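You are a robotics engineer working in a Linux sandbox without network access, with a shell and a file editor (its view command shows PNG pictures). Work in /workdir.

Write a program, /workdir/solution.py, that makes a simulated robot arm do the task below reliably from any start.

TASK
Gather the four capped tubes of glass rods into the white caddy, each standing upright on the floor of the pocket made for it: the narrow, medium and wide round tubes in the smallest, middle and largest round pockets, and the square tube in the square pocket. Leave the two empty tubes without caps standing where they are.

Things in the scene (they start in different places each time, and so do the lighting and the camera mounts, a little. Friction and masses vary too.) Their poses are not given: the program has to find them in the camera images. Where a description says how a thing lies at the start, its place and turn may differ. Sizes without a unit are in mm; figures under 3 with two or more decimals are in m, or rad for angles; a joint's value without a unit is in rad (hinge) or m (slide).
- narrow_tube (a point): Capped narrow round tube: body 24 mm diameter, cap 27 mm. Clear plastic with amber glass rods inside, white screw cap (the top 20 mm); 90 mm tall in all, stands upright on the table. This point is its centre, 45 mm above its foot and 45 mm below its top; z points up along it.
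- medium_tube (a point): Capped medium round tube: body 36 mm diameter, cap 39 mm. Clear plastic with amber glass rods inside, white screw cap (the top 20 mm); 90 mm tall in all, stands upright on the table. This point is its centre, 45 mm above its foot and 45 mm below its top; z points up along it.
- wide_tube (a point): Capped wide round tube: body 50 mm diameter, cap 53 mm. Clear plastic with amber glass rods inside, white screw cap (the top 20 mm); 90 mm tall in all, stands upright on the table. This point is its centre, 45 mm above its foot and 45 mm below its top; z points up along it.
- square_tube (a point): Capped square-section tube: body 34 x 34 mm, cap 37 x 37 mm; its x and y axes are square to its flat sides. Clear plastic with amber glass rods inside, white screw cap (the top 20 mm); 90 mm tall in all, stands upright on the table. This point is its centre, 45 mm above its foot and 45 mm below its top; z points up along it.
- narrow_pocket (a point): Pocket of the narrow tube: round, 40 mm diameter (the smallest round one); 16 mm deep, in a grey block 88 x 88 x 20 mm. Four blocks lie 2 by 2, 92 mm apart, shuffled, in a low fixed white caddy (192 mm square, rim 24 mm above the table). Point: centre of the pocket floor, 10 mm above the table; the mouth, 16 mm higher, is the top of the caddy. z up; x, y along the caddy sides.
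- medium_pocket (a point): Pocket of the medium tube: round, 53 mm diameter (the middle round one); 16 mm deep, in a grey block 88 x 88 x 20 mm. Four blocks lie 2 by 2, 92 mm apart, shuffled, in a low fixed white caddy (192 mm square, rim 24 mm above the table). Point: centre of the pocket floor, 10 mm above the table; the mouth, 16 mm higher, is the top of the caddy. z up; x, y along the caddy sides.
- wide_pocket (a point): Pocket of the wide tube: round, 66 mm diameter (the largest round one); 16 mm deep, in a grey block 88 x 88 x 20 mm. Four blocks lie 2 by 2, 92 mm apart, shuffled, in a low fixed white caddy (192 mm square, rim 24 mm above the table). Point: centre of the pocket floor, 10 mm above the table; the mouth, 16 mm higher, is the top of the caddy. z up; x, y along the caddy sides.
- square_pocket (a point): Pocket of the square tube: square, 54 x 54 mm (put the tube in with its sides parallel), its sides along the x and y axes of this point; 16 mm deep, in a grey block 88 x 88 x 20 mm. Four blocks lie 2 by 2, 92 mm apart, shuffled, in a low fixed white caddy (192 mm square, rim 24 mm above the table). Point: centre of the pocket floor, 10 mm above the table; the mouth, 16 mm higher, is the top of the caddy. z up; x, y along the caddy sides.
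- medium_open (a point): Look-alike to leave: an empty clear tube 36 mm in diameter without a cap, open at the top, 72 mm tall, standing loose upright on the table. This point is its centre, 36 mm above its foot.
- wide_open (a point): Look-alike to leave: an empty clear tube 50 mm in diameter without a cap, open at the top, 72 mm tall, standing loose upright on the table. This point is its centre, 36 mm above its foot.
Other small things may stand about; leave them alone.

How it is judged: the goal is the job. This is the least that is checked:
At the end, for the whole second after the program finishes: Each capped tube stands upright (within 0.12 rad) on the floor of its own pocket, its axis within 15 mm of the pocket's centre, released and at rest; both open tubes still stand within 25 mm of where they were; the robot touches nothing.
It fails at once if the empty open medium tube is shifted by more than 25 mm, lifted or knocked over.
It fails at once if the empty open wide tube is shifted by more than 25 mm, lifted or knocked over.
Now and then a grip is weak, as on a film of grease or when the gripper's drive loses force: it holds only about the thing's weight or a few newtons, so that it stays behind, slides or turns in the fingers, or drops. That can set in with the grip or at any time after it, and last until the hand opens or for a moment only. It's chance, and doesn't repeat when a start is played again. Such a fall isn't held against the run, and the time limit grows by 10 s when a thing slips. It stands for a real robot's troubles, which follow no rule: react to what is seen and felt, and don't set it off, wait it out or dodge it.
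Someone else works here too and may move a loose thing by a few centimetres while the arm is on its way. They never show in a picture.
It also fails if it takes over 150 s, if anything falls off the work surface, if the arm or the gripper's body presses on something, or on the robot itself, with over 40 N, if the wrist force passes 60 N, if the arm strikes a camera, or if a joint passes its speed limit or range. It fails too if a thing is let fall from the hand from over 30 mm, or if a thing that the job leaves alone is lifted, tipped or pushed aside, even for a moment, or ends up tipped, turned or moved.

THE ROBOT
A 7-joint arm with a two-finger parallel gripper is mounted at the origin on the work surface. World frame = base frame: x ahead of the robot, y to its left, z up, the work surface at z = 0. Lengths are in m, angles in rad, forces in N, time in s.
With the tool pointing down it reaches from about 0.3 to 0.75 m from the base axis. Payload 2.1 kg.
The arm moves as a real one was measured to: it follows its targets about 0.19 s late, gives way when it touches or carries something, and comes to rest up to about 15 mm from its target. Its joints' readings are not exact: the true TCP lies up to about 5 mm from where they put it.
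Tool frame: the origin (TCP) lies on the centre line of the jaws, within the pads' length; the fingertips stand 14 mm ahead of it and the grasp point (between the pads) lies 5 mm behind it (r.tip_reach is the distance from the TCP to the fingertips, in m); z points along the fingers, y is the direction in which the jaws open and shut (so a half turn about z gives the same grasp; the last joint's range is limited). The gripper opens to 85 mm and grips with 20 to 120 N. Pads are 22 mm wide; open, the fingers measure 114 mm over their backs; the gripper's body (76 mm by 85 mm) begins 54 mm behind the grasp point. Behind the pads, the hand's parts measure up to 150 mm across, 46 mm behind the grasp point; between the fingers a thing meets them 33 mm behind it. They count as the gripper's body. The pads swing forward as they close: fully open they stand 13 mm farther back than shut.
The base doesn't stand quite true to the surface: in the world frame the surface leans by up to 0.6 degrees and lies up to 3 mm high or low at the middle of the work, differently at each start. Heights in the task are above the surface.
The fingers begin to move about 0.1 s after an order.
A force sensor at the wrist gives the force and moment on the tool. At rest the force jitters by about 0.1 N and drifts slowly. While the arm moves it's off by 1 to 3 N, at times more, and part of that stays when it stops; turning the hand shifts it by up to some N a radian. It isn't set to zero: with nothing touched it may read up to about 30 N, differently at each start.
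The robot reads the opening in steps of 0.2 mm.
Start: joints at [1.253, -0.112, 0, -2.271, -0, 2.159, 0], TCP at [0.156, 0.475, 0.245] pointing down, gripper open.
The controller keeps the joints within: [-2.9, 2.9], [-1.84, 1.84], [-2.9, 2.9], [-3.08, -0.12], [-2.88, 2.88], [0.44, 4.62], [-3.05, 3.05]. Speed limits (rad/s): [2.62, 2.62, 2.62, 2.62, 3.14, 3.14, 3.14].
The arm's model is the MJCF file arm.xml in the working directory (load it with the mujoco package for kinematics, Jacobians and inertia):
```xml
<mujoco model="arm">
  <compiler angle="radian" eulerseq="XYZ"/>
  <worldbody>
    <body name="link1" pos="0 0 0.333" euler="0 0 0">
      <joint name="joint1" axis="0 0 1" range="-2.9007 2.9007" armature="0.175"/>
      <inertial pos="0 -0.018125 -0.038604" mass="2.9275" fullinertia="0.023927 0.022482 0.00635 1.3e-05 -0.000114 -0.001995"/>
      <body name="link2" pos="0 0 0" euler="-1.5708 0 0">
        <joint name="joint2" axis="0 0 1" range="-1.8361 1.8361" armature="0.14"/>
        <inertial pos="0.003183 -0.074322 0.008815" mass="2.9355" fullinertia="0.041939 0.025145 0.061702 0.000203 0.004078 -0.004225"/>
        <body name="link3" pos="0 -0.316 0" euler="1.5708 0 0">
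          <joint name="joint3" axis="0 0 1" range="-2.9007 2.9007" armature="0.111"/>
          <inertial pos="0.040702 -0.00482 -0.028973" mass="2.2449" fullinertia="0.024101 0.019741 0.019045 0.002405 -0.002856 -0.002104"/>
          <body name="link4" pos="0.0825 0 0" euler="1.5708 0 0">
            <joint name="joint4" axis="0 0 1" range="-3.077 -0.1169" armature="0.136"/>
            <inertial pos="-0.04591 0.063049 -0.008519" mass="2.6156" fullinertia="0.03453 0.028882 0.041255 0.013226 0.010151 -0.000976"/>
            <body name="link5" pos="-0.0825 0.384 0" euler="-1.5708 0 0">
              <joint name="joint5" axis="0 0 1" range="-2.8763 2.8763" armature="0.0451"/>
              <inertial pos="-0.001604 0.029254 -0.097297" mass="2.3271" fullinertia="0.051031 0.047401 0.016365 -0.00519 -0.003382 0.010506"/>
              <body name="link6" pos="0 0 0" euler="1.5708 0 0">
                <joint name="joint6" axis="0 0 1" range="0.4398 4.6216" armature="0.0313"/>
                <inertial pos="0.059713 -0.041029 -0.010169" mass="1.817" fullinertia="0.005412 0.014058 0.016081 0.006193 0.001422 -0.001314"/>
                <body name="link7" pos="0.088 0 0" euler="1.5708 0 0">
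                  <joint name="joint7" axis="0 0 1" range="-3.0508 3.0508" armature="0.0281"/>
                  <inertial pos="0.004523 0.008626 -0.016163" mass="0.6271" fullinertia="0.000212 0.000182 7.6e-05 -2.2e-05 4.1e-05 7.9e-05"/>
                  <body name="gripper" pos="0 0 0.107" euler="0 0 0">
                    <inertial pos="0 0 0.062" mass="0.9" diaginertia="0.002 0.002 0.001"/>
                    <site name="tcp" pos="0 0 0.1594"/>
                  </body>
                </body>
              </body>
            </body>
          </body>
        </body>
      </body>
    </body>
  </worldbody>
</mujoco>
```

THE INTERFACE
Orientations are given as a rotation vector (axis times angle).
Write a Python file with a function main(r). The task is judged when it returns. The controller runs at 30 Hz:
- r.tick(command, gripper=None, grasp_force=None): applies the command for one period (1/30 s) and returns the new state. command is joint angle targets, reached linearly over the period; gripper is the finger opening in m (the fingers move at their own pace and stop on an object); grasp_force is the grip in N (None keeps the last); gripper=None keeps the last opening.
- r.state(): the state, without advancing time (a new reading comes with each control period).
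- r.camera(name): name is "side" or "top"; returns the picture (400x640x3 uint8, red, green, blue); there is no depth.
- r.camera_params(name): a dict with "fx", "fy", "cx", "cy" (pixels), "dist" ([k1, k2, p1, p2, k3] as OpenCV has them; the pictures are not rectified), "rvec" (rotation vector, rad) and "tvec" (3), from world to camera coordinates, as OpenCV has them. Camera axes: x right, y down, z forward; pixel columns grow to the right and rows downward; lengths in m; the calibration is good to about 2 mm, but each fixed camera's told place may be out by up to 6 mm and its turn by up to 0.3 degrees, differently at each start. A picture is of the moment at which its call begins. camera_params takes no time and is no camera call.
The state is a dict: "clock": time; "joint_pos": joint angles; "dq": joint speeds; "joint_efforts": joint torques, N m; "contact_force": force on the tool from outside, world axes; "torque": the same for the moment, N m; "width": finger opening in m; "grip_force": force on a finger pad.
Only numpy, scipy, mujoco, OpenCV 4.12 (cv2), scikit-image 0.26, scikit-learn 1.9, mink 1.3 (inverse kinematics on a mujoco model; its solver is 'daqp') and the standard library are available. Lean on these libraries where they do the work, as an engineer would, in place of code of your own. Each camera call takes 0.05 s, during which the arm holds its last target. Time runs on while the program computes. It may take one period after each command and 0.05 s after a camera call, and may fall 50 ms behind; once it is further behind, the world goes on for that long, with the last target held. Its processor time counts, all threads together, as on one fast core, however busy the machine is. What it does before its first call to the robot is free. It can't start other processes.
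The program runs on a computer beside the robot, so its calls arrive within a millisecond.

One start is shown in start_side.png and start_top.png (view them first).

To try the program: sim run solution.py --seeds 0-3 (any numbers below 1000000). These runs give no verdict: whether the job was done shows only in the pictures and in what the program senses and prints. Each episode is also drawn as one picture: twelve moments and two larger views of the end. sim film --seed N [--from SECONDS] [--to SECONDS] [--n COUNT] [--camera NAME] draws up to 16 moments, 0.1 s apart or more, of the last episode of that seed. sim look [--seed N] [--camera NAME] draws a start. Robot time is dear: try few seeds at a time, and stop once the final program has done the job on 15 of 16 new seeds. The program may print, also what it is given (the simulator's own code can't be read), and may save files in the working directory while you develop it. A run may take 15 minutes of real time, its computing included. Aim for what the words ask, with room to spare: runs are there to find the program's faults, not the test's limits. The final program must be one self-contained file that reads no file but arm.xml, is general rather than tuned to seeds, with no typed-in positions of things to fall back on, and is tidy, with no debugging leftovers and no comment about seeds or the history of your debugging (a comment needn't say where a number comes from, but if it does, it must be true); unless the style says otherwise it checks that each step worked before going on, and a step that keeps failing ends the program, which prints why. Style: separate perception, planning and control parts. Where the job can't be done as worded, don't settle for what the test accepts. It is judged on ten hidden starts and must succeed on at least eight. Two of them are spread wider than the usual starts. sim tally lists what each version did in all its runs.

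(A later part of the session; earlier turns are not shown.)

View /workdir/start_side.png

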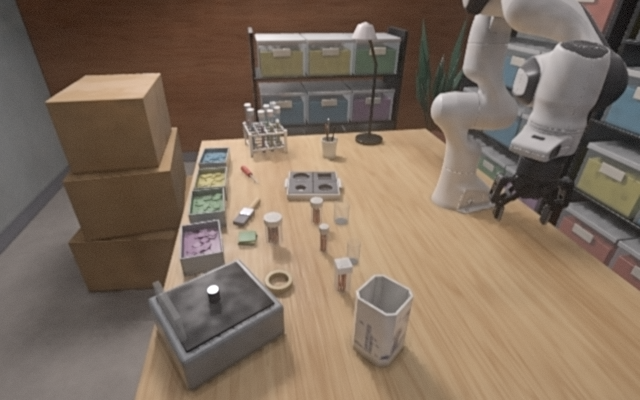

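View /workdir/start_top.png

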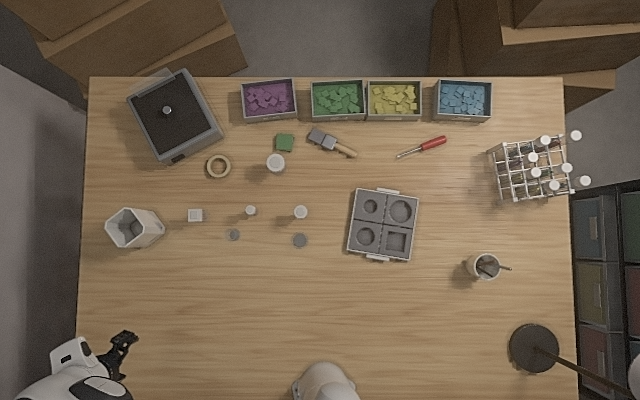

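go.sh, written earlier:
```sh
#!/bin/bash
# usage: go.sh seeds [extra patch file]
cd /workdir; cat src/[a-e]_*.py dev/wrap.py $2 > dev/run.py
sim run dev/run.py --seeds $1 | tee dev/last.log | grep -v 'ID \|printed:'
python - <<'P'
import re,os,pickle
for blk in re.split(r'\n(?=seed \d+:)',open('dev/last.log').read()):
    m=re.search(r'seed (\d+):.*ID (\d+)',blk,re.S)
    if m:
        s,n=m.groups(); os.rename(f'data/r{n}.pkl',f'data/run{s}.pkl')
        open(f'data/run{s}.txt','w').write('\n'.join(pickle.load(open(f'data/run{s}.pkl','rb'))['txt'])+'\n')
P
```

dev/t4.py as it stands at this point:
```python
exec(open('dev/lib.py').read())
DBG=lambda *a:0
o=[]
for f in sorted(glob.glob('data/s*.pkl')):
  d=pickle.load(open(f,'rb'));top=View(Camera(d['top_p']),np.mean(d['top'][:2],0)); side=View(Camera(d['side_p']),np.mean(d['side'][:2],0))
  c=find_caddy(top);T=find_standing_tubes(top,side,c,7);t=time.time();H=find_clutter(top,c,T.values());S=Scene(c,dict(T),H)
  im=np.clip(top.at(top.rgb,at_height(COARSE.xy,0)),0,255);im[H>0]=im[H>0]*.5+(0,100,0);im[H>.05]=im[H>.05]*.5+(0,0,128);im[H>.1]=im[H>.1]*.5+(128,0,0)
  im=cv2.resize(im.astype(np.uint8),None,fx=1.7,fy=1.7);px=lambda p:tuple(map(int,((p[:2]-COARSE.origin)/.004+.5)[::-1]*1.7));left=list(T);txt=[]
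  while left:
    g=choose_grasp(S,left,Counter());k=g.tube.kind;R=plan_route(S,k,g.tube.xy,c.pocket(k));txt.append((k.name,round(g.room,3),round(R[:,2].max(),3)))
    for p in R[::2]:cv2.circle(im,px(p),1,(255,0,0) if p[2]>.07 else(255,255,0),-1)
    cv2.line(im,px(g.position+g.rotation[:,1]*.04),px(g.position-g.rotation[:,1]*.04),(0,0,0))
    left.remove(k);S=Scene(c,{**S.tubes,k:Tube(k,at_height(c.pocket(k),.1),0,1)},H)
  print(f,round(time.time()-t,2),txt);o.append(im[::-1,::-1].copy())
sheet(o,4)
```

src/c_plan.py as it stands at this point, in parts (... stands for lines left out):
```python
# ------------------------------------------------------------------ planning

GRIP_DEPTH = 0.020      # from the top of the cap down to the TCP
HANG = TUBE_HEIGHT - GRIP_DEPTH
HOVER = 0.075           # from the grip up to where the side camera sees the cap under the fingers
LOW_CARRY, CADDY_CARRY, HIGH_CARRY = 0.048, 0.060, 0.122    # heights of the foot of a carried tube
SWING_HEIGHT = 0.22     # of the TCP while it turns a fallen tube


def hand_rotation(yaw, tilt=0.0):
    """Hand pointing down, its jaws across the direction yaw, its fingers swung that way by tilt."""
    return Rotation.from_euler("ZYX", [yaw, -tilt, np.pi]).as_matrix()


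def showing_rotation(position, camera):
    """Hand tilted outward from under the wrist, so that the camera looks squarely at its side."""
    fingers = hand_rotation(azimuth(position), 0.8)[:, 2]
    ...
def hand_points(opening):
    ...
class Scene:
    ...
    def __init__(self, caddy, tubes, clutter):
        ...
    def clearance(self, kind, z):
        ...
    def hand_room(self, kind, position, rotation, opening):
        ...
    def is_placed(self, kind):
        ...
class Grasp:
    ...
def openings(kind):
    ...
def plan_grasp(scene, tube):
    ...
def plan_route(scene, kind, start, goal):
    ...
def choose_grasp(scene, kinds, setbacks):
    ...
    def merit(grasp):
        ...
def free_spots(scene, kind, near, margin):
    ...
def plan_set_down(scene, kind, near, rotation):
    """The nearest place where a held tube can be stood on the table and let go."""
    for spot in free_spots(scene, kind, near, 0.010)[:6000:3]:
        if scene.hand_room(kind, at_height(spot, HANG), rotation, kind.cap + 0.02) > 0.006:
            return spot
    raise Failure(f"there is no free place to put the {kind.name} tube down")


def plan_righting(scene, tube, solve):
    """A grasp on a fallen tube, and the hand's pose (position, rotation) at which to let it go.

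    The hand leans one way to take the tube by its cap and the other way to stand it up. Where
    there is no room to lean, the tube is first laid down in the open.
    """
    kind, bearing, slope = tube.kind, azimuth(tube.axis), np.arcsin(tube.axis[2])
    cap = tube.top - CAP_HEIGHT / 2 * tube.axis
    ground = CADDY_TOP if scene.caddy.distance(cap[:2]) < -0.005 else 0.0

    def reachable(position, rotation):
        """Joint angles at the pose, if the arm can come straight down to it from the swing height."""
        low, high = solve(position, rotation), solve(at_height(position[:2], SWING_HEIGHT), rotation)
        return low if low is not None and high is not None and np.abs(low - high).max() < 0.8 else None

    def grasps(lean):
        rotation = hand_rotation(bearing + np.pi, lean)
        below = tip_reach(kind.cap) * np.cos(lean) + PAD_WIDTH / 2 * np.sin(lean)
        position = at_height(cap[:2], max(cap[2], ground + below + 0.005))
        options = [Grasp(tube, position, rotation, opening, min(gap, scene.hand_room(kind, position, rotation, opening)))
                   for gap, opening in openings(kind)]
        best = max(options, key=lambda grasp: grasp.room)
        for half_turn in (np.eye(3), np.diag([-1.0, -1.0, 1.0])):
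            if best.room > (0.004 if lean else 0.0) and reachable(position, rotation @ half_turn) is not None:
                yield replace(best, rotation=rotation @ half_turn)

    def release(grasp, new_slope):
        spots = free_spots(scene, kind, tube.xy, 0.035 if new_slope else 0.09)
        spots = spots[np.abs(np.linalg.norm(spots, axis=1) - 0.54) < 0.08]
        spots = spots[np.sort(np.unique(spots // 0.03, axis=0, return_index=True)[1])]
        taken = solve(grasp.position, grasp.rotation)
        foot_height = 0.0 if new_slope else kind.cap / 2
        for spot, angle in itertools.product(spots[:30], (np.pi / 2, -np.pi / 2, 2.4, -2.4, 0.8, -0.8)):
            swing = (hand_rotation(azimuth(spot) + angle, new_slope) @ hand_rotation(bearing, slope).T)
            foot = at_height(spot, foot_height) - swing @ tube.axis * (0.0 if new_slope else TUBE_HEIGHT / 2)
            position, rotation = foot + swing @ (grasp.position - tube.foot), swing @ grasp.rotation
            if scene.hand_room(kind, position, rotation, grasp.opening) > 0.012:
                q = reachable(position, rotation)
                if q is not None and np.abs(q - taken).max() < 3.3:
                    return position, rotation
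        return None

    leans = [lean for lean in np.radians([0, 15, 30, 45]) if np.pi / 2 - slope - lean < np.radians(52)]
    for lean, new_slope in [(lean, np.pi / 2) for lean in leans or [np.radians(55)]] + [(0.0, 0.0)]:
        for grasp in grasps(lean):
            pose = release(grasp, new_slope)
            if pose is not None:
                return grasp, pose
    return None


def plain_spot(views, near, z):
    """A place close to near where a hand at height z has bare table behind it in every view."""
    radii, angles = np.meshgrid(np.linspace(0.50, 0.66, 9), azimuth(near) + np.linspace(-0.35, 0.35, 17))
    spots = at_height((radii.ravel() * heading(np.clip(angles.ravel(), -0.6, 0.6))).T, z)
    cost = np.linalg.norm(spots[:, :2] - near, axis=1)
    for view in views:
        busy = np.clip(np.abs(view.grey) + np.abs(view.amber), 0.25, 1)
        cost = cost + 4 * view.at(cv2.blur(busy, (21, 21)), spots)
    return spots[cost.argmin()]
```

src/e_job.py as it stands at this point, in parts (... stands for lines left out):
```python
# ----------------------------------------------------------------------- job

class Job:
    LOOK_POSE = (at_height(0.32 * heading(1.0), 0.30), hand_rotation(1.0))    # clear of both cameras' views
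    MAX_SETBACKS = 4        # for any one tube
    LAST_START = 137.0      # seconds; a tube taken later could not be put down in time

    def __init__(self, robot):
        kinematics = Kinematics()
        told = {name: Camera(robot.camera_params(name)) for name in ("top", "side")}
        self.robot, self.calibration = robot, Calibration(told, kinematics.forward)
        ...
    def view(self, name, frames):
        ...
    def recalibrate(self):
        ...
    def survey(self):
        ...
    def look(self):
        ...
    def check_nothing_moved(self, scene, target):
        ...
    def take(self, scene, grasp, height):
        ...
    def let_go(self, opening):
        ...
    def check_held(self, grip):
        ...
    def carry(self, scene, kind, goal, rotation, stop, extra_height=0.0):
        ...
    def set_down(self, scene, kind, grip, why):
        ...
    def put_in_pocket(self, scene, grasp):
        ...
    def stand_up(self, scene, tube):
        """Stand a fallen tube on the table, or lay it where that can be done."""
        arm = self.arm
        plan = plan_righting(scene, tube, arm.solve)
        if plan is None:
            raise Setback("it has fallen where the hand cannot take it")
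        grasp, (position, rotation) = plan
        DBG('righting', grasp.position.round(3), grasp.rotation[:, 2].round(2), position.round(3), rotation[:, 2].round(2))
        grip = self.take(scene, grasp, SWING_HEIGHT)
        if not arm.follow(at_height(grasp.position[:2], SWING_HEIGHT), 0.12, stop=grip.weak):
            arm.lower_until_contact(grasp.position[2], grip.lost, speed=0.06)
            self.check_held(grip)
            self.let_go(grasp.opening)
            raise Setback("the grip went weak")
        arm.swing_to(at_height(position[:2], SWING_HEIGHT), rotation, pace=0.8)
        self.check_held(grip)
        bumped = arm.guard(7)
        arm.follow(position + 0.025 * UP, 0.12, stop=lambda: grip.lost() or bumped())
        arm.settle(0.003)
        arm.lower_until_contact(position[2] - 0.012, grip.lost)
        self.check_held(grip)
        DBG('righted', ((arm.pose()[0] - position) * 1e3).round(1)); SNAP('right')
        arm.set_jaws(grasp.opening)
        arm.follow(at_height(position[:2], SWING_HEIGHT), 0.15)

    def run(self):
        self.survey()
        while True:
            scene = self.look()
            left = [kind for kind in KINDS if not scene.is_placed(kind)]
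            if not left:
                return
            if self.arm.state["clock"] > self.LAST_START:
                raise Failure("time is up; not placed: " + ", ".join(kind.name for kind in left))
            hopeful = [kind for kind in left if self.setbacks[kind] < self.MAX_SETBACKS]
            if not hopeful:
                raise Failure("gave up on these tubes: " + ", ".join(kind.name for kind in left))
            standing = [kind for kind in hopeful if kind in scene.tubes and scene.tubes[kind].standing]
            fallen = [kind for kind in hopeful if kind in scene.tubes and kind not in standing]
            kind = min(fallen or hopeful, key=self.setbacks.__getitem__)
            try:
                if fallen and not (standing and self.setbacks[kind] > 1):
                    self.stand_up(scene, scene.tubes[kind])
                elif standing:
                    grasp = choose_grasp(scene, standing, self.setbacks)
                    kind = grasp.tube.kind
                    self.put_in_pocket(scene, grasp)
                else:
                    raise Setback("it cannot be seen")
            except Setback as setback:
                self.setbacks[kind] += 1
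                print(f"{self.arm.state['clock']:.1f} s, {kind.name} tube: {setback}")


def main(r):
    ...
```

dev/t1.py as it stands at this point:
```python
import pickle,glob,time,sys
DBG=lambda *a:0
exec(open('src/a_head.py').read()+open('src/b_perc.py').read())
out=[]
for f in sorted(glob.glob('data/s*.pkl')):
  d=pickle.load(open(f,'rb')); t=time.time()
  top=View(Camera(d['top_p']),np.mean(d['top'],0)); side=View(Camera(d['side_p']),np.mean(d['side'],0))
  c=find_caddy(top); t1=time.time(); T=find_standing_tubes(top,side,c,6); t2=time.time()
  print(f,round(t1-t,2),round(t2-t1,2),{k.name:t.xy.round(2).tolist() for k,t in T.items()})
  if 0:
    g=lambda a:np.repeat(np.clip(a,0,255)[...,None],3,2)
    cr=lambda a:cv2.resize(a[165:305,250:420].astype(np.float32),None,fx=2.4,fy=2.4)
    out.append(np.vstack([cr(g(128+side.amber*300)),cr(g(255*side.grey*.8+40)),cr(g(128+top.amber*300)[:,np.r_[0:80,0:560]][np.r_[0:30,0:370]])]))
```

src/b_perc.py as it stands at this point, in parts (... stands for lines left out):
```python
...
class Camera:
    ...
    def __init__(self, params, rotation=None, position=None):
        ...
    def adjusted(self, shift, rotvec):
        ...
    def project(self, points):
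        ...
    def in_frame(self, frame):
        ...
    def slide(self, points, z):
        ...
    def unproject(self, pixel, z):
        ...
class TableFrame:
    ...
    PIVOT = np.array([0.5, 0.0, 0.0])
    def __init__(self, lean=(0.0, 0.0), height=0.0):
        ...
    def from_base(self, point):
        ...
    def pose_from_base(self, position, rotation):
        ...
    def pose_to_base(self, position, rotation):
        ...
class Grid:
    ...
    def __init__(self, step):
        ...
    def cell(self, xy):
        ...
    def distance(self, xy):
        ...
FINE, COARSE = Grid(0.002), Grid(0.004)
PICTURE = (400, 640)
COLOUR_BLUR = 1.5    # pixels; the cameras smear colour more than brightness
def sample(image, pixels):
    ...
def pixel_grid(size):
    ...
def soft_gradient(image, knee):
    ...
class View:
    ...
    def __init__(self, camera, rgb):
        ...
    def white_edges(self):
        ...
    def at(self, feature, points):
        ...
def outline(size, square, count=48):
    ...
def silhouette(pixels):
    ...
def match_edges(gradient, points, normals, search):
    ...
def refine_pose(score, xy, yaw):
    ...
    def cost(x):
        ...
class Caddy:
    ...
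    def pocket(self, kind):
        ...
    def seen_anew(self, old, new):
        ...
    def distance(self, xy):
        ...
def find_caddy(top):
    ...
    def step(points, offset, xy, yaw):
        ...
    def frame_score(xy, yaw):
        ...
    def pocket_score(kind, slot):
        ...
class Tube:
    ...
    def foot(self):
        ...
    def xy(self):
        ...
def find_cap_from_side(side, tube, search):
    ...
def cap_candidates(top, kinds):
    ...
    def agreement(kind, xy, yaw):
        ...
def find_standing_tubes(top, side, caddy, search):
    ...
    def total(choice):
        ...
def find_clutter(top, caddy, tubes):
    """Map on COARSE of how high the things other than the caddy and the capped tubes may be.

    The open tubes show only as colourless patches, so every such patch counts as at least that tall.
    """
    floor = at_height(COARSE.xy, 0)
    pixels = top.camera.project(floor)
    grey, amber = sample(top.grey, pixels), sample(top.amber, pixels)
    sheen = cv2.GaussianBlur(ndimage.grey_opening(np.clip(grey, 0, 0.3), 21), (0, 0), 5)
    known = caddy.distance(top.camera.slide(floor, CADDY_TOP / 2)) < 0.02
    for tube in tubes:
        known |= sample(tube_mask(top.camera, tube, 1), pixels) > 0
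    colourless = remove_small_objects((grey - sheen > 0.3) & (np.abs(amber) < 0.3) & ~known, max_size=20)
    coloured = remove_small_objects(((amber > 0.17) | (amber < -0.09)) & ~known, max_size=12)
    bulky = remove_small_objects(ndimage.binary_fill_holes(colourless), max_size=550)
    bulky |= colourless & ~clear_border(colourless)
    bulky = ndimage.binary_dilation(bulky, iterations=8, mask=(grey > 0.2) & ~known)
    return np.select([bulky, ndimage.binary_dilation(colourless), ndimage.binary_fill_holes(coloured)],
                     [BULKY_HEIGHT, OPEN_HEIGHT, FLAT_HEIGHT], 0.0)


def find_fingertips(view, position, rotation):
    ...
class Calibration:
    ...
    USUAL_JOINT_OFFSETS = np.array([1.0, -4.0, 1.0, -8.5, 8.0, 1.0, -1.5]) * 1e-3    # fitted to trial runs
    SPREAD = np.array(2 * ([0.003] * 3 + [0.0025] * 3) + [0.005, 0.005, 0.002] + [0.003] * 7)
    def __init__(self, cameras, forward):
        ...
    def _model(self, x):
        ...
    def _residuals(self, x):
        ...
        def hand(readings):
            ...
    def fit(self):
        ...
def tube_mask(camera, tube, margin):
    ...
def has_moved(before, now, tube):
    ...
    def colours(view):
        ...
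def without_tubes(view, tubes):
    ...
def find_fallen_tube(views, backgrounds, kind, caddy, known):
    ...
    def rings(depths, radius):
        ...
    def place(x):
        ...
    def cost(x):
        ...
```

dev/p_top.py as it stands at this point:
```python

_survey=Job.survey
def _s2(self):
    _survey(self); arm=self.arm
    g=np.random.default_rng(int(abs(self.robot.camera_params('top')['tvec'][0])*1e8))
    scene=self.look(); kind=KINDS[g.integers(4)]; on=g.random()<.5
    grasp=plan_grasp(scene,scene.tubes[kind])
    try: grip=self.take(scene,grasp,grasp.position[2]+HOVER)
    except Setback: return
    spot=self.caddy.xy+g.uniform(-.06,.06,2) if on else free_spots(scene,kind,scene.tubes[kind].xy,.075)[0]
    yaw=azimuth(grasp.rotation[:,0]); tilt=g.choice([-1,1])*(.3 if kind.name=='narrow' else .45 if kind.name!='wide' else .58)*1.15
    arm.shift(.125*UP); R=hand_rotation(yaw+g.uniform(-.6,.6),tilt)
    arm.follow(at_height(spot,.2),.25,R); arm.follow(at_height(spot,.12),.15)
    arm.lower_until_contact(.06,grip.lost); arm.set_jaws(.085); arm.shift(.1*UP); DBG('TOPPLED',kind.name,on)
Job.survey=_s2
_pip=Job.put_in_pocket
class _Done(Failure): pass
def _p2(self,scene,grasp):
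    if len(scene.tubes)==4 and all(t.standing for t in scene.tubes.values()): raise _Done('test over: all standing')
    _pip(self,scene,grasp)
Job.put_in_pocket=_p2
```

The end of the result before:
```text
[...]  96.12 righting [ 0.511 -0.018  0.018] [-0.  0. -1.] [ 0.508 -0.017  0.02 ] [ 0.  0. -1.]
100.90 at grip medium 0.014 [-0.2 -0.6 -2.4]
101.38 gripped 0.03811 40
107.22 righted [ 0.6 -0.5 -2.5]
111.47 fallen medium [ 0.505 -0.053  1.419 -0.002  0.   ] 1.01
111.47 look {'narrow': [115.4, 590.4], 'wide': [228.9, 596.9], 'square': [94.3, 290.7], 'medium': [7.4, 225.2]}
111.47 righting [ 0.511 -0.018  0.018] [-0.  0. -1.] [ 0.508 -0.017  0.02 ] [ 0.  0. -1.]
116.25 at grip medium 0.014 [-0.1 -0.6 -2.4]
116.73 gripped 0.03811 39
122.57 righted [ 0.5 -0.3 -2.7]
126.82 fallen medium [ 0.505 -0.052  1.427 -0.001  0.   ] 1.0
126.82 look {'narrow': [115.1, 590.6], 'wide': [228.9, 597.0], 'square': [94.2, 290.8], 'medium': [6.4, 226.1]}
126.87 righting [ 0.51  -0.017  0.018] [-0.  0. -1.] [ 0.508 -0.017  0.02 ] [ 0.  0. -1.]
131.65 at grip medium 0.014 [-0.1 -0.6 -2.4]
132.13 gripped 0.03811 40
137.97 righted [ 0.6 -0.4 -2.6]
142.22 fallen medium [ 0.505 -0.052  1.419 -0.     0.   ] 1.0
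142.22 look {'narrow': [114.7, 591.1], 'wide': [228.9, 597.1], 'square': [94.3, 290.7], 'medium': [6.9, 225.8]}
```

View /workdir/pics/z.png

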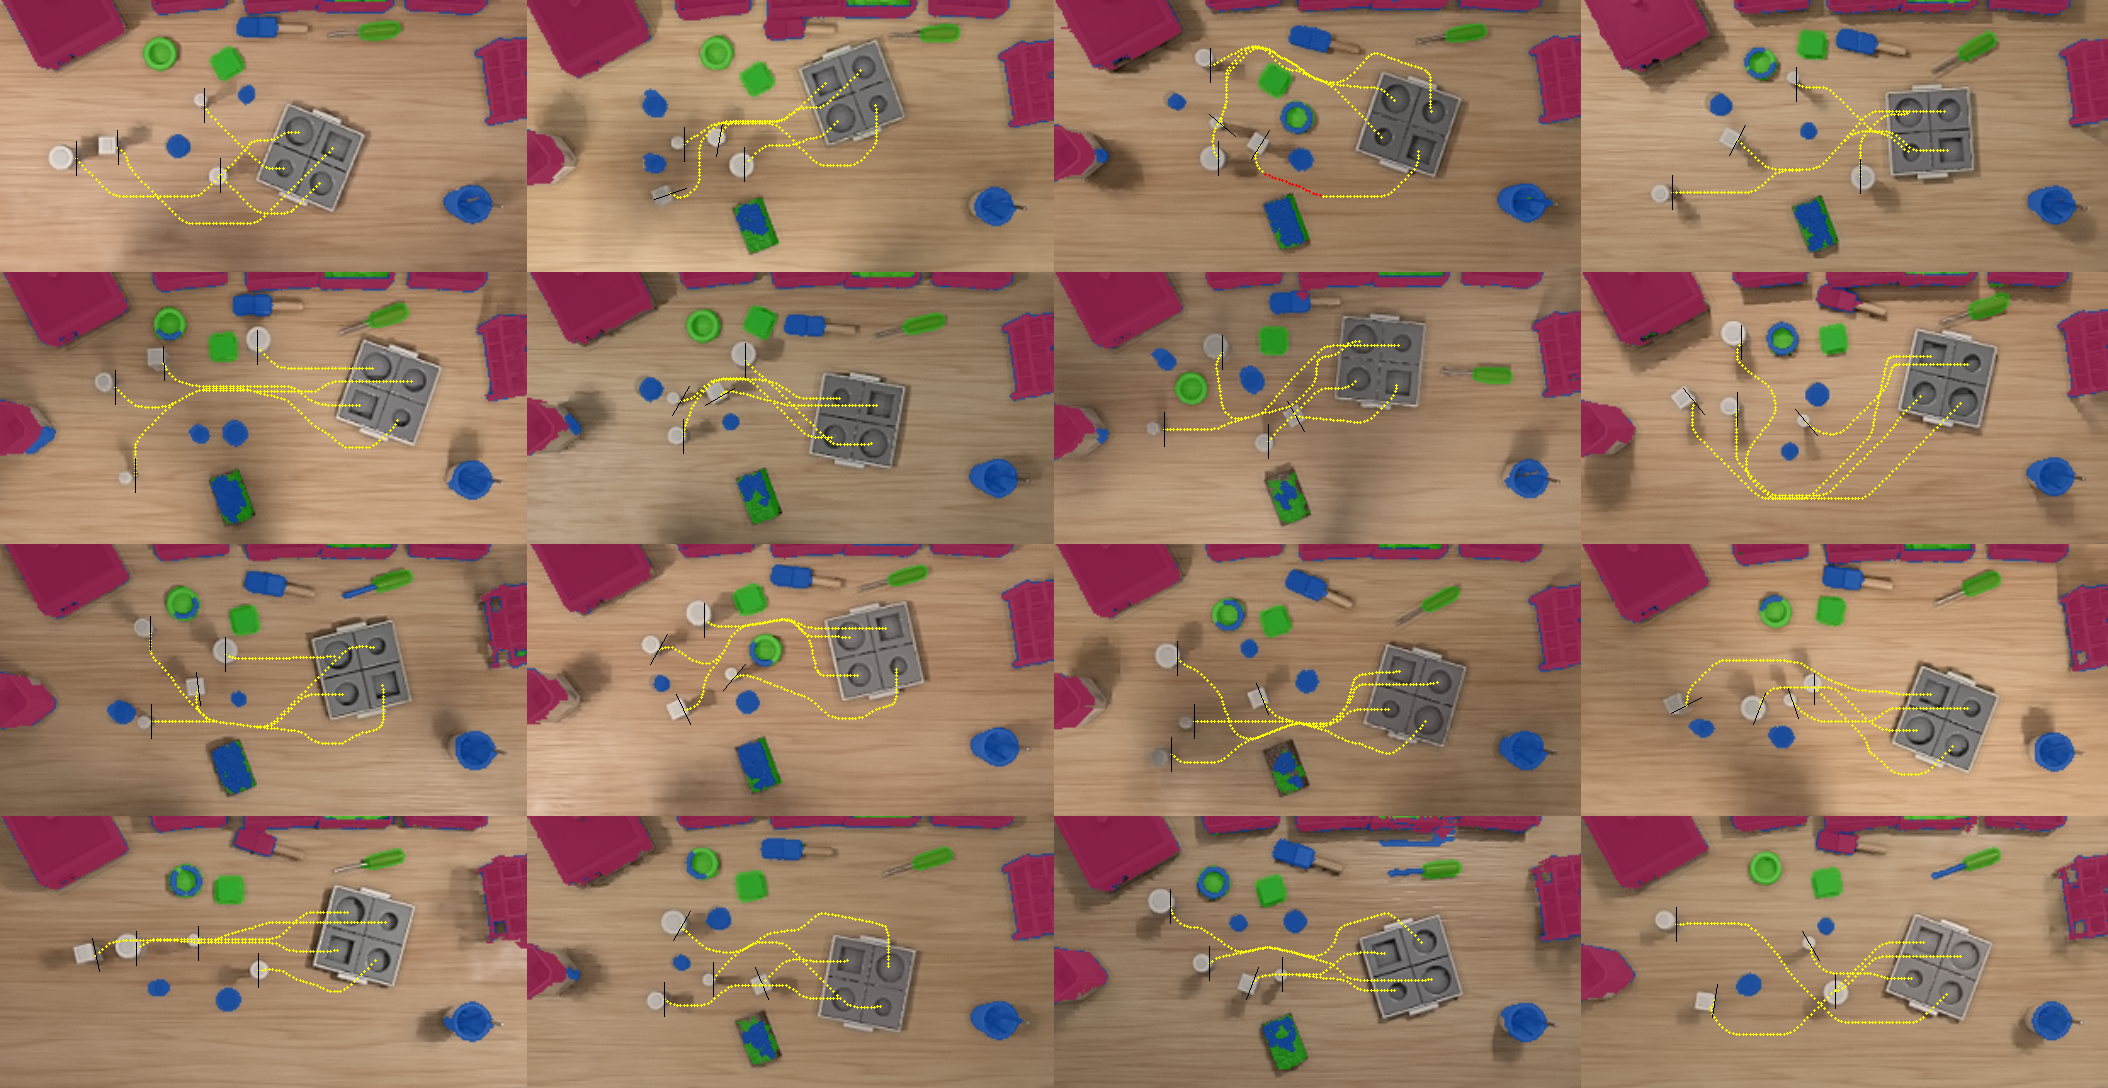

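```bash
cd /workdir; cat > dev/v6.py <<'E'
exec(open('dev/lib.py').read())
DBG=lambda *a:0
o=[]
for s in sys.argv[1:]:
  D=load(s);sh=D['shots'];n=0
  for l in D['txt']:
    if ' fallen ' in l and n<2:
      n+=1;t=float(l.split()[0]);x=np.array(l[l.index('[')+1:l.index(']')].split(),float);k=[k for k in KINDS if k.name==l.split()[2]][0]
      ax=np.r_[heading(x[2])*np.cos(x[3]),np.sin(x[3])];c=np.r_[x[:2],x[4]+.045*abs(np.sin(x[3]))+k.body/2*np.cos(x[3])]
      for cam in('top','side'):
        im=[y for y in sh if y[0]<t and y[1]==cam][-1][2];C=D['cam'][cam];cr,f=crop(im,C.project(c),64,72,3)
        cv2.line(cr,f(C.project(c+.045*ax)),f(C.project(c-.045*ax)),(0,255,0));cv2.circle(cr,f(C.project(c+.045*ax)),2,(255,0,0),-1);o.append(cr)
      for y in [y for y in sh if y[0]>t and y[4]][:2]:
        o.append(crop(y[2],D['cam']['side'].project(pose(D,y[3])[0]),64,72,3)[0])
      o+=[np.zeros_like(o[0])]*(-len(o)%4)
sheet(o,8)
E
python dev/v6.py 21 22 23
python - <<'E'
s=open('src/c_plan.py').read()
a=s.index('def plan_righting');b=s.index('def plain_spot')
s=s[:a]+'''def reachable(solve, position, rotation):
    """Joint angles at a pose, if the arm can come straight down to it from the swing height."""
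    low = solve(position, rotation)
    high = None if low is None else solve(at_height(position[:2], SWING_HEIGHT), rotation)
    return low if high is not None and np.abs(low - high).max() < 0.8 else None


def fallen_grasps(scene, tube, lean, solve):
    """Grasps on the cap of a fallen tube, with the hand leaning over the cap's end."""
    kind, cap = tube.kind, tube.top - CAP_HEIGHT / 2 * tube.axis
    ground = CADDY_TOP if scene.caddy.distance(cap[:2]) < -0.005 else 0.0
    rotation = hand_rotation(azimuth(-tube.axis), lean)
    below = tip_reach(kind.cap) * np.cos(lean) + PAD_WIDTH / 2 * np.sin(lean)
    position = at_height(cap[:2], max(cap[2], ground + below + 0.006))
    room, opening = max((min(gap, scene.hand_room(kind, position, rotation, opening)), opening)
                        for gap, opening in openings(kind))
    if room < (0.004 if lean else 0.0):
        return []
    return [Grasp(tube, position, turned, opening, room) for turned in (rotation, rotation @ np.diag([-1, -1, 1]))
            if reachable(solve, position, turned) is not None]


def plan_release(scene, grasp, upright, solve):
    """The hand's pose at which a fallen tube stands upright, or else lies where the hand can lean over it."""
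    tube, kind = grasp.tube, grasp.tube.kind
    spots = free_spots(scene, kind, tube.xy, 0.035 if upright else 0.055)
    spots = spots[np.abs(np.linalg.norm(spots, axis=1) - 0.53) < 0.1]
    spots = spots[np.unique(spots // 0.04, axis=0, return_index=True)[1]]
    roominess = np.minimum(scene.clearance(kind, CADDY_TOP + 0.005)[COARSE.cell(spots)], 0.15)
    spots = spots[np.argsort(np.linalg.norm(spots - tube.xy, axis=1) - 3 * roominess)]
    taken = solve(grasp.position, grasp.rotation)
    lying = hand_rotation(azimuth(tube.axis), np.arcsin(tube.axis[2]))
    for spot, angle in itertools.product(spots[:20], np.radians([90, -90, 135, -135, 45, -45, 180, 0])):
        swing = hand_rotation(azimuth(spot) + angle, upright * np.pi / 2) @ lying.T
        axis = swing @ tube.axis
        top = at_height(spot, TUBE_HEIGHT / 2 if upright else kind.cap / 2) + TUBE_HEIGHT / 2 * axis
        position, rotation = top + swing @ (grasp.position - tube.top), swing @ grasp.rotation
        if scene.hand_room(kind, position, rotation, grasp.opening) < 0.012:
            continue
        q = reachable(solve, position, rotation)
        if q is None or np.abs(q - taken).max() > 3.3:
            continue
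        if upright or any(g.room > 0.012 for g in fallen_grasps(scene, replace(tube, top=top, axis=axis), LEAN, solve)):
            return position, rotation
    return None


def plan_righting(scene, tube, solve):
    """A grasp on a fallen tube, the hand's pose at which to let it go, and whether it then stands.

    The hand leans one way to take the tube by its cap and the other way to stand it up. Where
    there is no room to lean, the tube is first laid down in the open.
    """
    to_turn = np.arccos(tube.axis[2])
    leans = [lean for lean in np.linspace(0, LEAN, 4) if to_turn - lean < LEAN + 0.12] or [to_turn / 2]
    for lean, upright in [(lean, True) for lean in leans] + [(0.0, False)]:
        for grasp in fallen_grasps(scene, tube, lean, solve):
            pose = plan_release(scene, grasp, upright, solve)
            if pose is not None:
                return grasp, pose, upright
    return None


'''+s[b:]
s=s.replace("fallen tube\n\n\n","fallen tube\nLEAN = np.pi / 4        # of the hand as it takes a lying tube, and as it stands it up\n\n\n",1)
open('src/c_plan.py','w').write(s)
s=open('src/e_job.py').read()
s=s.replace("grasp, (position, rotation) = plan","grasp, (position, rotation), upright = plan").replace('''SWING_HEIGHT), 0.15)

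''','''SWING_HEIGHT), 0.15)
        if not upright:
            raise Setback("there was no room to stand it up, so it was laid in the open")

''').replace("if fallen and not (standing and self.setbacks[kind] > 1):","if fallen and not (standing and self.setbacks[kind] > 2):").replace("MAX_SETBACKS = 4 ","MAX_SETBACKS = 6 ")
open('src/e_job.py','w').write(s)
s=open('src/b_perc.py').read()
s=s.replace("bulky = remove_small_objects(ndimage.binary_fill_holes(colourless), max_size=550)","light = sample(top.light, pixels)\n    pale = colourless & (light > np.median(light) - 0.5)\n    bulky = remove_small_objects(ndimage.binary_fill_holes(pale), max_size=320)")
open('src/b_perc.py','w').write(s)
E
python dev/t4.py >/dev/null; cp pics/z.png pics/z2.png; python dev/v6.py 21 22 23
sed -i 's/on=g.random()<.5/on=g.random()<.3/' dev/p_top.py
dev/go.sh 23-26 dev/p_top.py;  for s in 23 24 25 26; do echo == $s; grep -v 'cand\|caddy\|still\|tip' data/run$s.txt | cut -c1-200; done
```

View /workdir/pics/z.png

View /workdir/pics/z2.png

```text
seed 23: ran (36.41 s, 1.09 s of it while the program computed)
  peaks (forces smoothed over 0.04 s; joint_speed as a share of its limit): {'wrist_N': 6.85, 'joint_speed': 0.55}; upsets: ['tube_narrow was moved 27 mm at 2.4 s']
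    Stopped: test over: all standing
seed 24: ran (130.39 s, 2.46 s of it while the program computed)
  peaks (forces smoothed over 0.04 s; joint_speed as a share of its limit): {'wrist_N': 10.05, 'joint_speed': 0.55}; upsets: ['tube_narrow was moved 35 mm at 2.2 s']
    33.9 s, narrow tube: there was no room to stand it up, so it was laid in the open
    49.0 s, narrow tube: it slipped out of the fingers
    61.4 s, narrow tube: it slipped out of the fingers
    Stopped: test over: all standing
seed 25: ran (37.19 s, 0.88 s of it while the program computed)
  peaks (forces smoothed over 0.04 s; joint_speed as a share of its limit): {'wrist_N': 6.73, 'joint_speed': 0.55}
    Stopped: test over: all standing
seed 26: ran (52.34 s, 1.11 s of it while the program computed)
  peaks (forces smoothed over 0.04 s; joint_speed as a share of its limit): {'wrist_N': 7.49, 'joint_speed': 0.55}
    32.5 s, narrow tube: there was no room to stand it up, so it was laid in the open
    Stopped: test over: all standing
seed 23 drawn, picture: /workdir/pics/film_51_23.png
seed 24 drawn, picture: /workdir/pics/film_51_24.png
seed 25 drawn, picture: /workdir/pics/film_51_25.png
seed 26 drawn, picture: /workdir/pics/film_51_26.png
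4 run
== 23
  4.79 calib [ 1.   1.5 -0.  -0.9 -0.5 -4.2  1.2 -0.2 -0.7 -0.6  1.2  2.4  2.3 -2.7  0.  -0.8  0.  -0.7 -0.4  0.4  0.  -0. ] 9
  6.88 look {'narrow': [113.3, 591.2], 'medium': [-64.3, 363.6], 'wide': [228.5, 596.8], 'square': [94.4, 291.0]}
 10.27 at grip medium 0.023 [-0.6 -0.7 -2. ]
 10.75 gripped 0.037925 40
 17.08 TOPPLED medium False
 19.51 fallen medium [0.335 0.25  1.963 0.036 0.   ] 1.32
 19.51 look {'narrow': [113.2, 591.1], 'wide': [228.5, 597.0], 'square': [94.4, 290.9], 'medium': [-186.3, 525.3]}
 19.56 righting [0.322 0.282 0.022] [ 0.27 -0.65 -0.71] [0.317 0.291 0.08 ] [-0.46  0.5  -0.73]
 24.71 at grip medium 0.014 [-0.  -0.9 -2.4]
 25.19 gripped 0.03774 40
 31.43 righted [ 0.4  1.3 -2.8]
 34.87 look {'narrow': [113.3, 591.1], 'medium': [-188.8, 525.1], 'wide': [228.6, 596.8], 'square': [94.4, 290.9]}
== 24
  4.86 calib [ 3.7 -3.3 -0.4  2.7  2.1  0.6 -0.   1.5 -1.7 -1.6 -0.   0.1  4.2 -1.6  0.3  1.5 -0.3  1.5 -0.7 -0.6 -0.   0. ] 5
  6.94 look {'narrow': [-175.7, 461.8], 'medium': [35.1, 667.0], 'wide': [98.4, 486.7], 'square': [60.6, 425.8]}
 10.68 at grip narrow 0.103 [ 0.1 -1.1 -2. ]
 11.16 gripped 0.0259 39
 17.43 TOPPLED narrow False
 19.90 fallen narrow [0.375 0.274 1.48  0.026 0.   ] 1.21
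 19.90 look {'medium': [35.1, 666.9], 'wide': [98.2, 486.8], 'square': [60.6, 425.1], 'narrow': [-168.9, 536.5]}
 19.96 righting [0.378 0.309 0.019] [-0.  0. -1.] [0.291 0.345 0.019] [ 0.02 -0.02 -1.  ]
 25.07 at grip narrow 0.014 [-0.1 -0.3 -2.8]
 25.56 gripped 0.02553 39
 31.59 righted [ 0.7  0.6 -1.4]
 35.96 fallen narrow [0.321 0.317 2.304 0.003 0.   ] 1.18
 35.96 look {'medium': [35.2, 666.8], 'wide': [98.4, 486.7], 'square': [60.6, 425.0], 'narrow': [-256.9, 567.6]}
 36.01 righting [0.298 0.343 0.023] [ 0.47 -0.53 -0.71] [0.308 0.341 0.08 ] [-0.53  0.46 -0.71]
 41.09 at grip narrow 0.014 [ 0.2 -0.9 -2.3]
 41.58 gripped 0.02516 39
 48.08 LOST
 50.88 fallen narrow [ 0.25   0.391 -3.857  0.001  0.   ] 1.24
 50.88 look {'medium': [35.1, 667.0], 'wide': [98.5, 486.8], 'square': [60.7, 425.1], 'narrow': [-331.7, 638.6]}
 50.93 righting [0.224 0.414 0.023] [ 0.53 -0.46 -0.71] [0.309 0.414 0.08 ] [-0.57  0.41 -0.71]
 56.05 at grip narrow 0.014 [ 0.3 -0.9 -2.2]
 56.53 gripped 0.02516 39
 60.47 LOST
 63.17 fallen narrow [ 0.235  0.406 -3.882 -0.001  0.   ] 1.27
 63.17 look {'medium': [35.2, 666.9], 'wide': [98.3, 486.7], 'square': [60.6, 425.0], 'narrow': [-345.8, 654.3]}
 66.61 at grip medium 0.046 [-0.8 -0.2 -2.4]
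 67.09 gripped 0.037925 40
 77.51 contact [ 0.2 -0.2 -4.5]
 81.38 calib [ 3.4 -3.1  0.8  2.6  1.8  1.4 -0.3  1.6 -1.7 -2.  -0.3  0.1  7.6 -1.3 -0.6  1.9 -0.3  2.1 -1.3 -0.1 -0.1 -0. ] 6
 81.47 fallen narrow [ 0.235  0.407 -3.869  0.001  0.   ] 1.27
 81.47 look {'medium': [1.8, 0.7], 'wide': [98.6, 487.9], 'square': [60.9, 427.0], 'narrow': [-345.9, 655.1]}
 86.05 at grip square 0.039 [ 1.4 -0.8  0.2]
 86.53 gripped 0.036445 40
 93.55 contact [-0.7 -1.3 -0.2]
 97.33 calib [ 3.3 -2.9  1.2  2.9  1.7  1.5 -0.4  1.5 -1.7 -2.  -0.4 -0.   8.3 -0.8 -0.7  1.9 -0.5  2.  -1.5 -0.   0.1 -0. ] 7
 97.43 fallen narrow [0.235 0.407 2.408 0.002 0.   ] 1.27
 97.43 look {'medium': [-0.1, 0.9], 'wide': [100.1, 490.2], 'square': [-0.2, 2.0], 'narrow': [-345.7, 655.8]}
100.87 at grip wide 0.06 [-0.9  0.1 -2.1]
101.35 gripped 0.051984999999999996 42
109.43 contact [-0.7 -1.3 -1.7]
113.10 calib [ 3.2 -3.   1.5  2.8  1.6  1.6 -0.5  1.6 -1.7 -2.1 -0.5 -0.   8.8 -0.8 -1.   1.9 -0.4  1.9 -1.7 -0.2  0.  -0. ] 7
113.22 fallen narrow [ 0.235  0.408 -3.862  0.001  0.   ] 1.27
113.22 look {'medium': [0.5, 1.2], 'wide': [-0.2, -0.9], 'square': [-0.1, 1.4], 'narrow': [-345.8, 655.8]}
113.22 righting [0.208 0.431 0.023] [ 0.53 -0.47 -0.71] [0.309 0.43  0.08 ] [-0.58  0.4  -0.71]
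118.61 at grip narrow 0.014 [ 1.1  0.3 -1.7]
119.09 gripped 0.02516 39
125.26 righted [-0.1  1.1 -2.2]
128.92 look {'narrow': [-246.4, 656.2], 'medium': [0.2, 1.2], 'wide': [-0.1, -0.5], 'square': [-0.0, 1.5]}
== 25
  4.67 calib [ 3.4  0.6  2.6 -1.3  1.3  0.8  1.2 -1.8 -1.  -0.9  1.5 -1.4 -3.7  0.7 -1.9  1.3 -0.5  1.3 -1.3 -0.5 -0.  -0. ] 10
  6.83 look {'narrow': [-15.3, 465.4], 'medium': [-80.9, 300.8], 'wide': [50.8, 428.7], 'square': [17.8, 255.4]}
 10.41 at grip wide 0.05 [-0.7  0.2 -2.4]
 10.89 gripped 0.051984999999999996 42
 17.69 TOPPLED wide True
 19.69 fallen wide [ 0.591 -0.156  1.45  -0.088  0.03 ] 0.73
 19.69 look {'narrow': [-15.3, 465.5], 'medium': [-80.8, 300.8], 'square': [18.2, 256.0], 'wide': [18.8, 89.1]}
 19.74 righting [ 0.596 -0.122  0.056] [-0.09 -0.7  -0.71] [ 0.532 -0.308  0.08 ] [-0.38 -0.66 -0.64]
 24.29 at grip wide 0.014 [-1.  -0.6 -1.8]
 24.77 gripped 0.051615 42
 31.77 righted [-0.2 -1.1 -1.3]
 35.74 look {'narrow': [-15.6, 465.6], 'medium': [-80.8, 300.8], 'wide': [-50.9, -118.3], 'square': [18.1, 256.1]}
== 26
  4.77 calib [ 5.3 -0.4  1.8 -0.1  2.7 -1.9 -0.3 -1.   0.8  0.8 -0.4  1.6 -2.2 -2.5 -3.3  0.3 -1.   0.4 -1.2 -0.   0.1 -0. ] 11
  6.83 look {'narrow': [-239.3, 511.9], 'medium': [-69.9, 579.0], 'wide': [-57.1, 155.2], 'square': [-29.4, 320.0]}
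 10.03 at grip narrow 0.03 [-0.9 -0.3 -2. ]
 10.52 gripped 0.0259 39
 16.95 TOPPLED narrow False
 19.10 fallen narrow [ 0.451  0.261 -1.018  0.     0.   ] 0.95
 19.10 look {'medium': [-70.0, 579.0], 'wide': [-54.6, 154.7], 'square': [-29.6, 320.2], 'narrow': [-208.7, 438.4]}
 19.17 righting [0.469 0.232 0.019] [ 0.  0. -1.] [0.381 0.252 0.021] [-0.  0. -1.]
 23.88 at grip narrow 0.014 [ 0.1 -0.3 -2.5]
 24.37 gripped 0.025715 39
 30.23 righted [ 0.6  0.7 -2.5]
 34.48 fallen narrow [ 0.361  0.282 -0.882  0.     0.   ] 1.1
 34.48 look {'medium': [-69.9, 579.0], 'wide': [-54.6, 153.0], 'square': [-30.7, 321.5], 'narrow': [-293.5, 462.3]}
 34.54 righting [0.383 0.255 0.023] [-0.45  0.55 -0.71] [0.367 0.272 0.08 ] [-0.43  0.56 -0.71]
 39.62 at grip narrow 0.014 [-0.8  0.2 -2.3]
 40.11 gripped 0.02553 39
 47.41 righted [-0.   1.4 -0.7]
 50.90 look {'narrow': [-309.8, 503.3], 'medium': [-70.0, 579.0], 'wide': [-54.4, 154.3], 'square': [-30.6, 321.5]}
```

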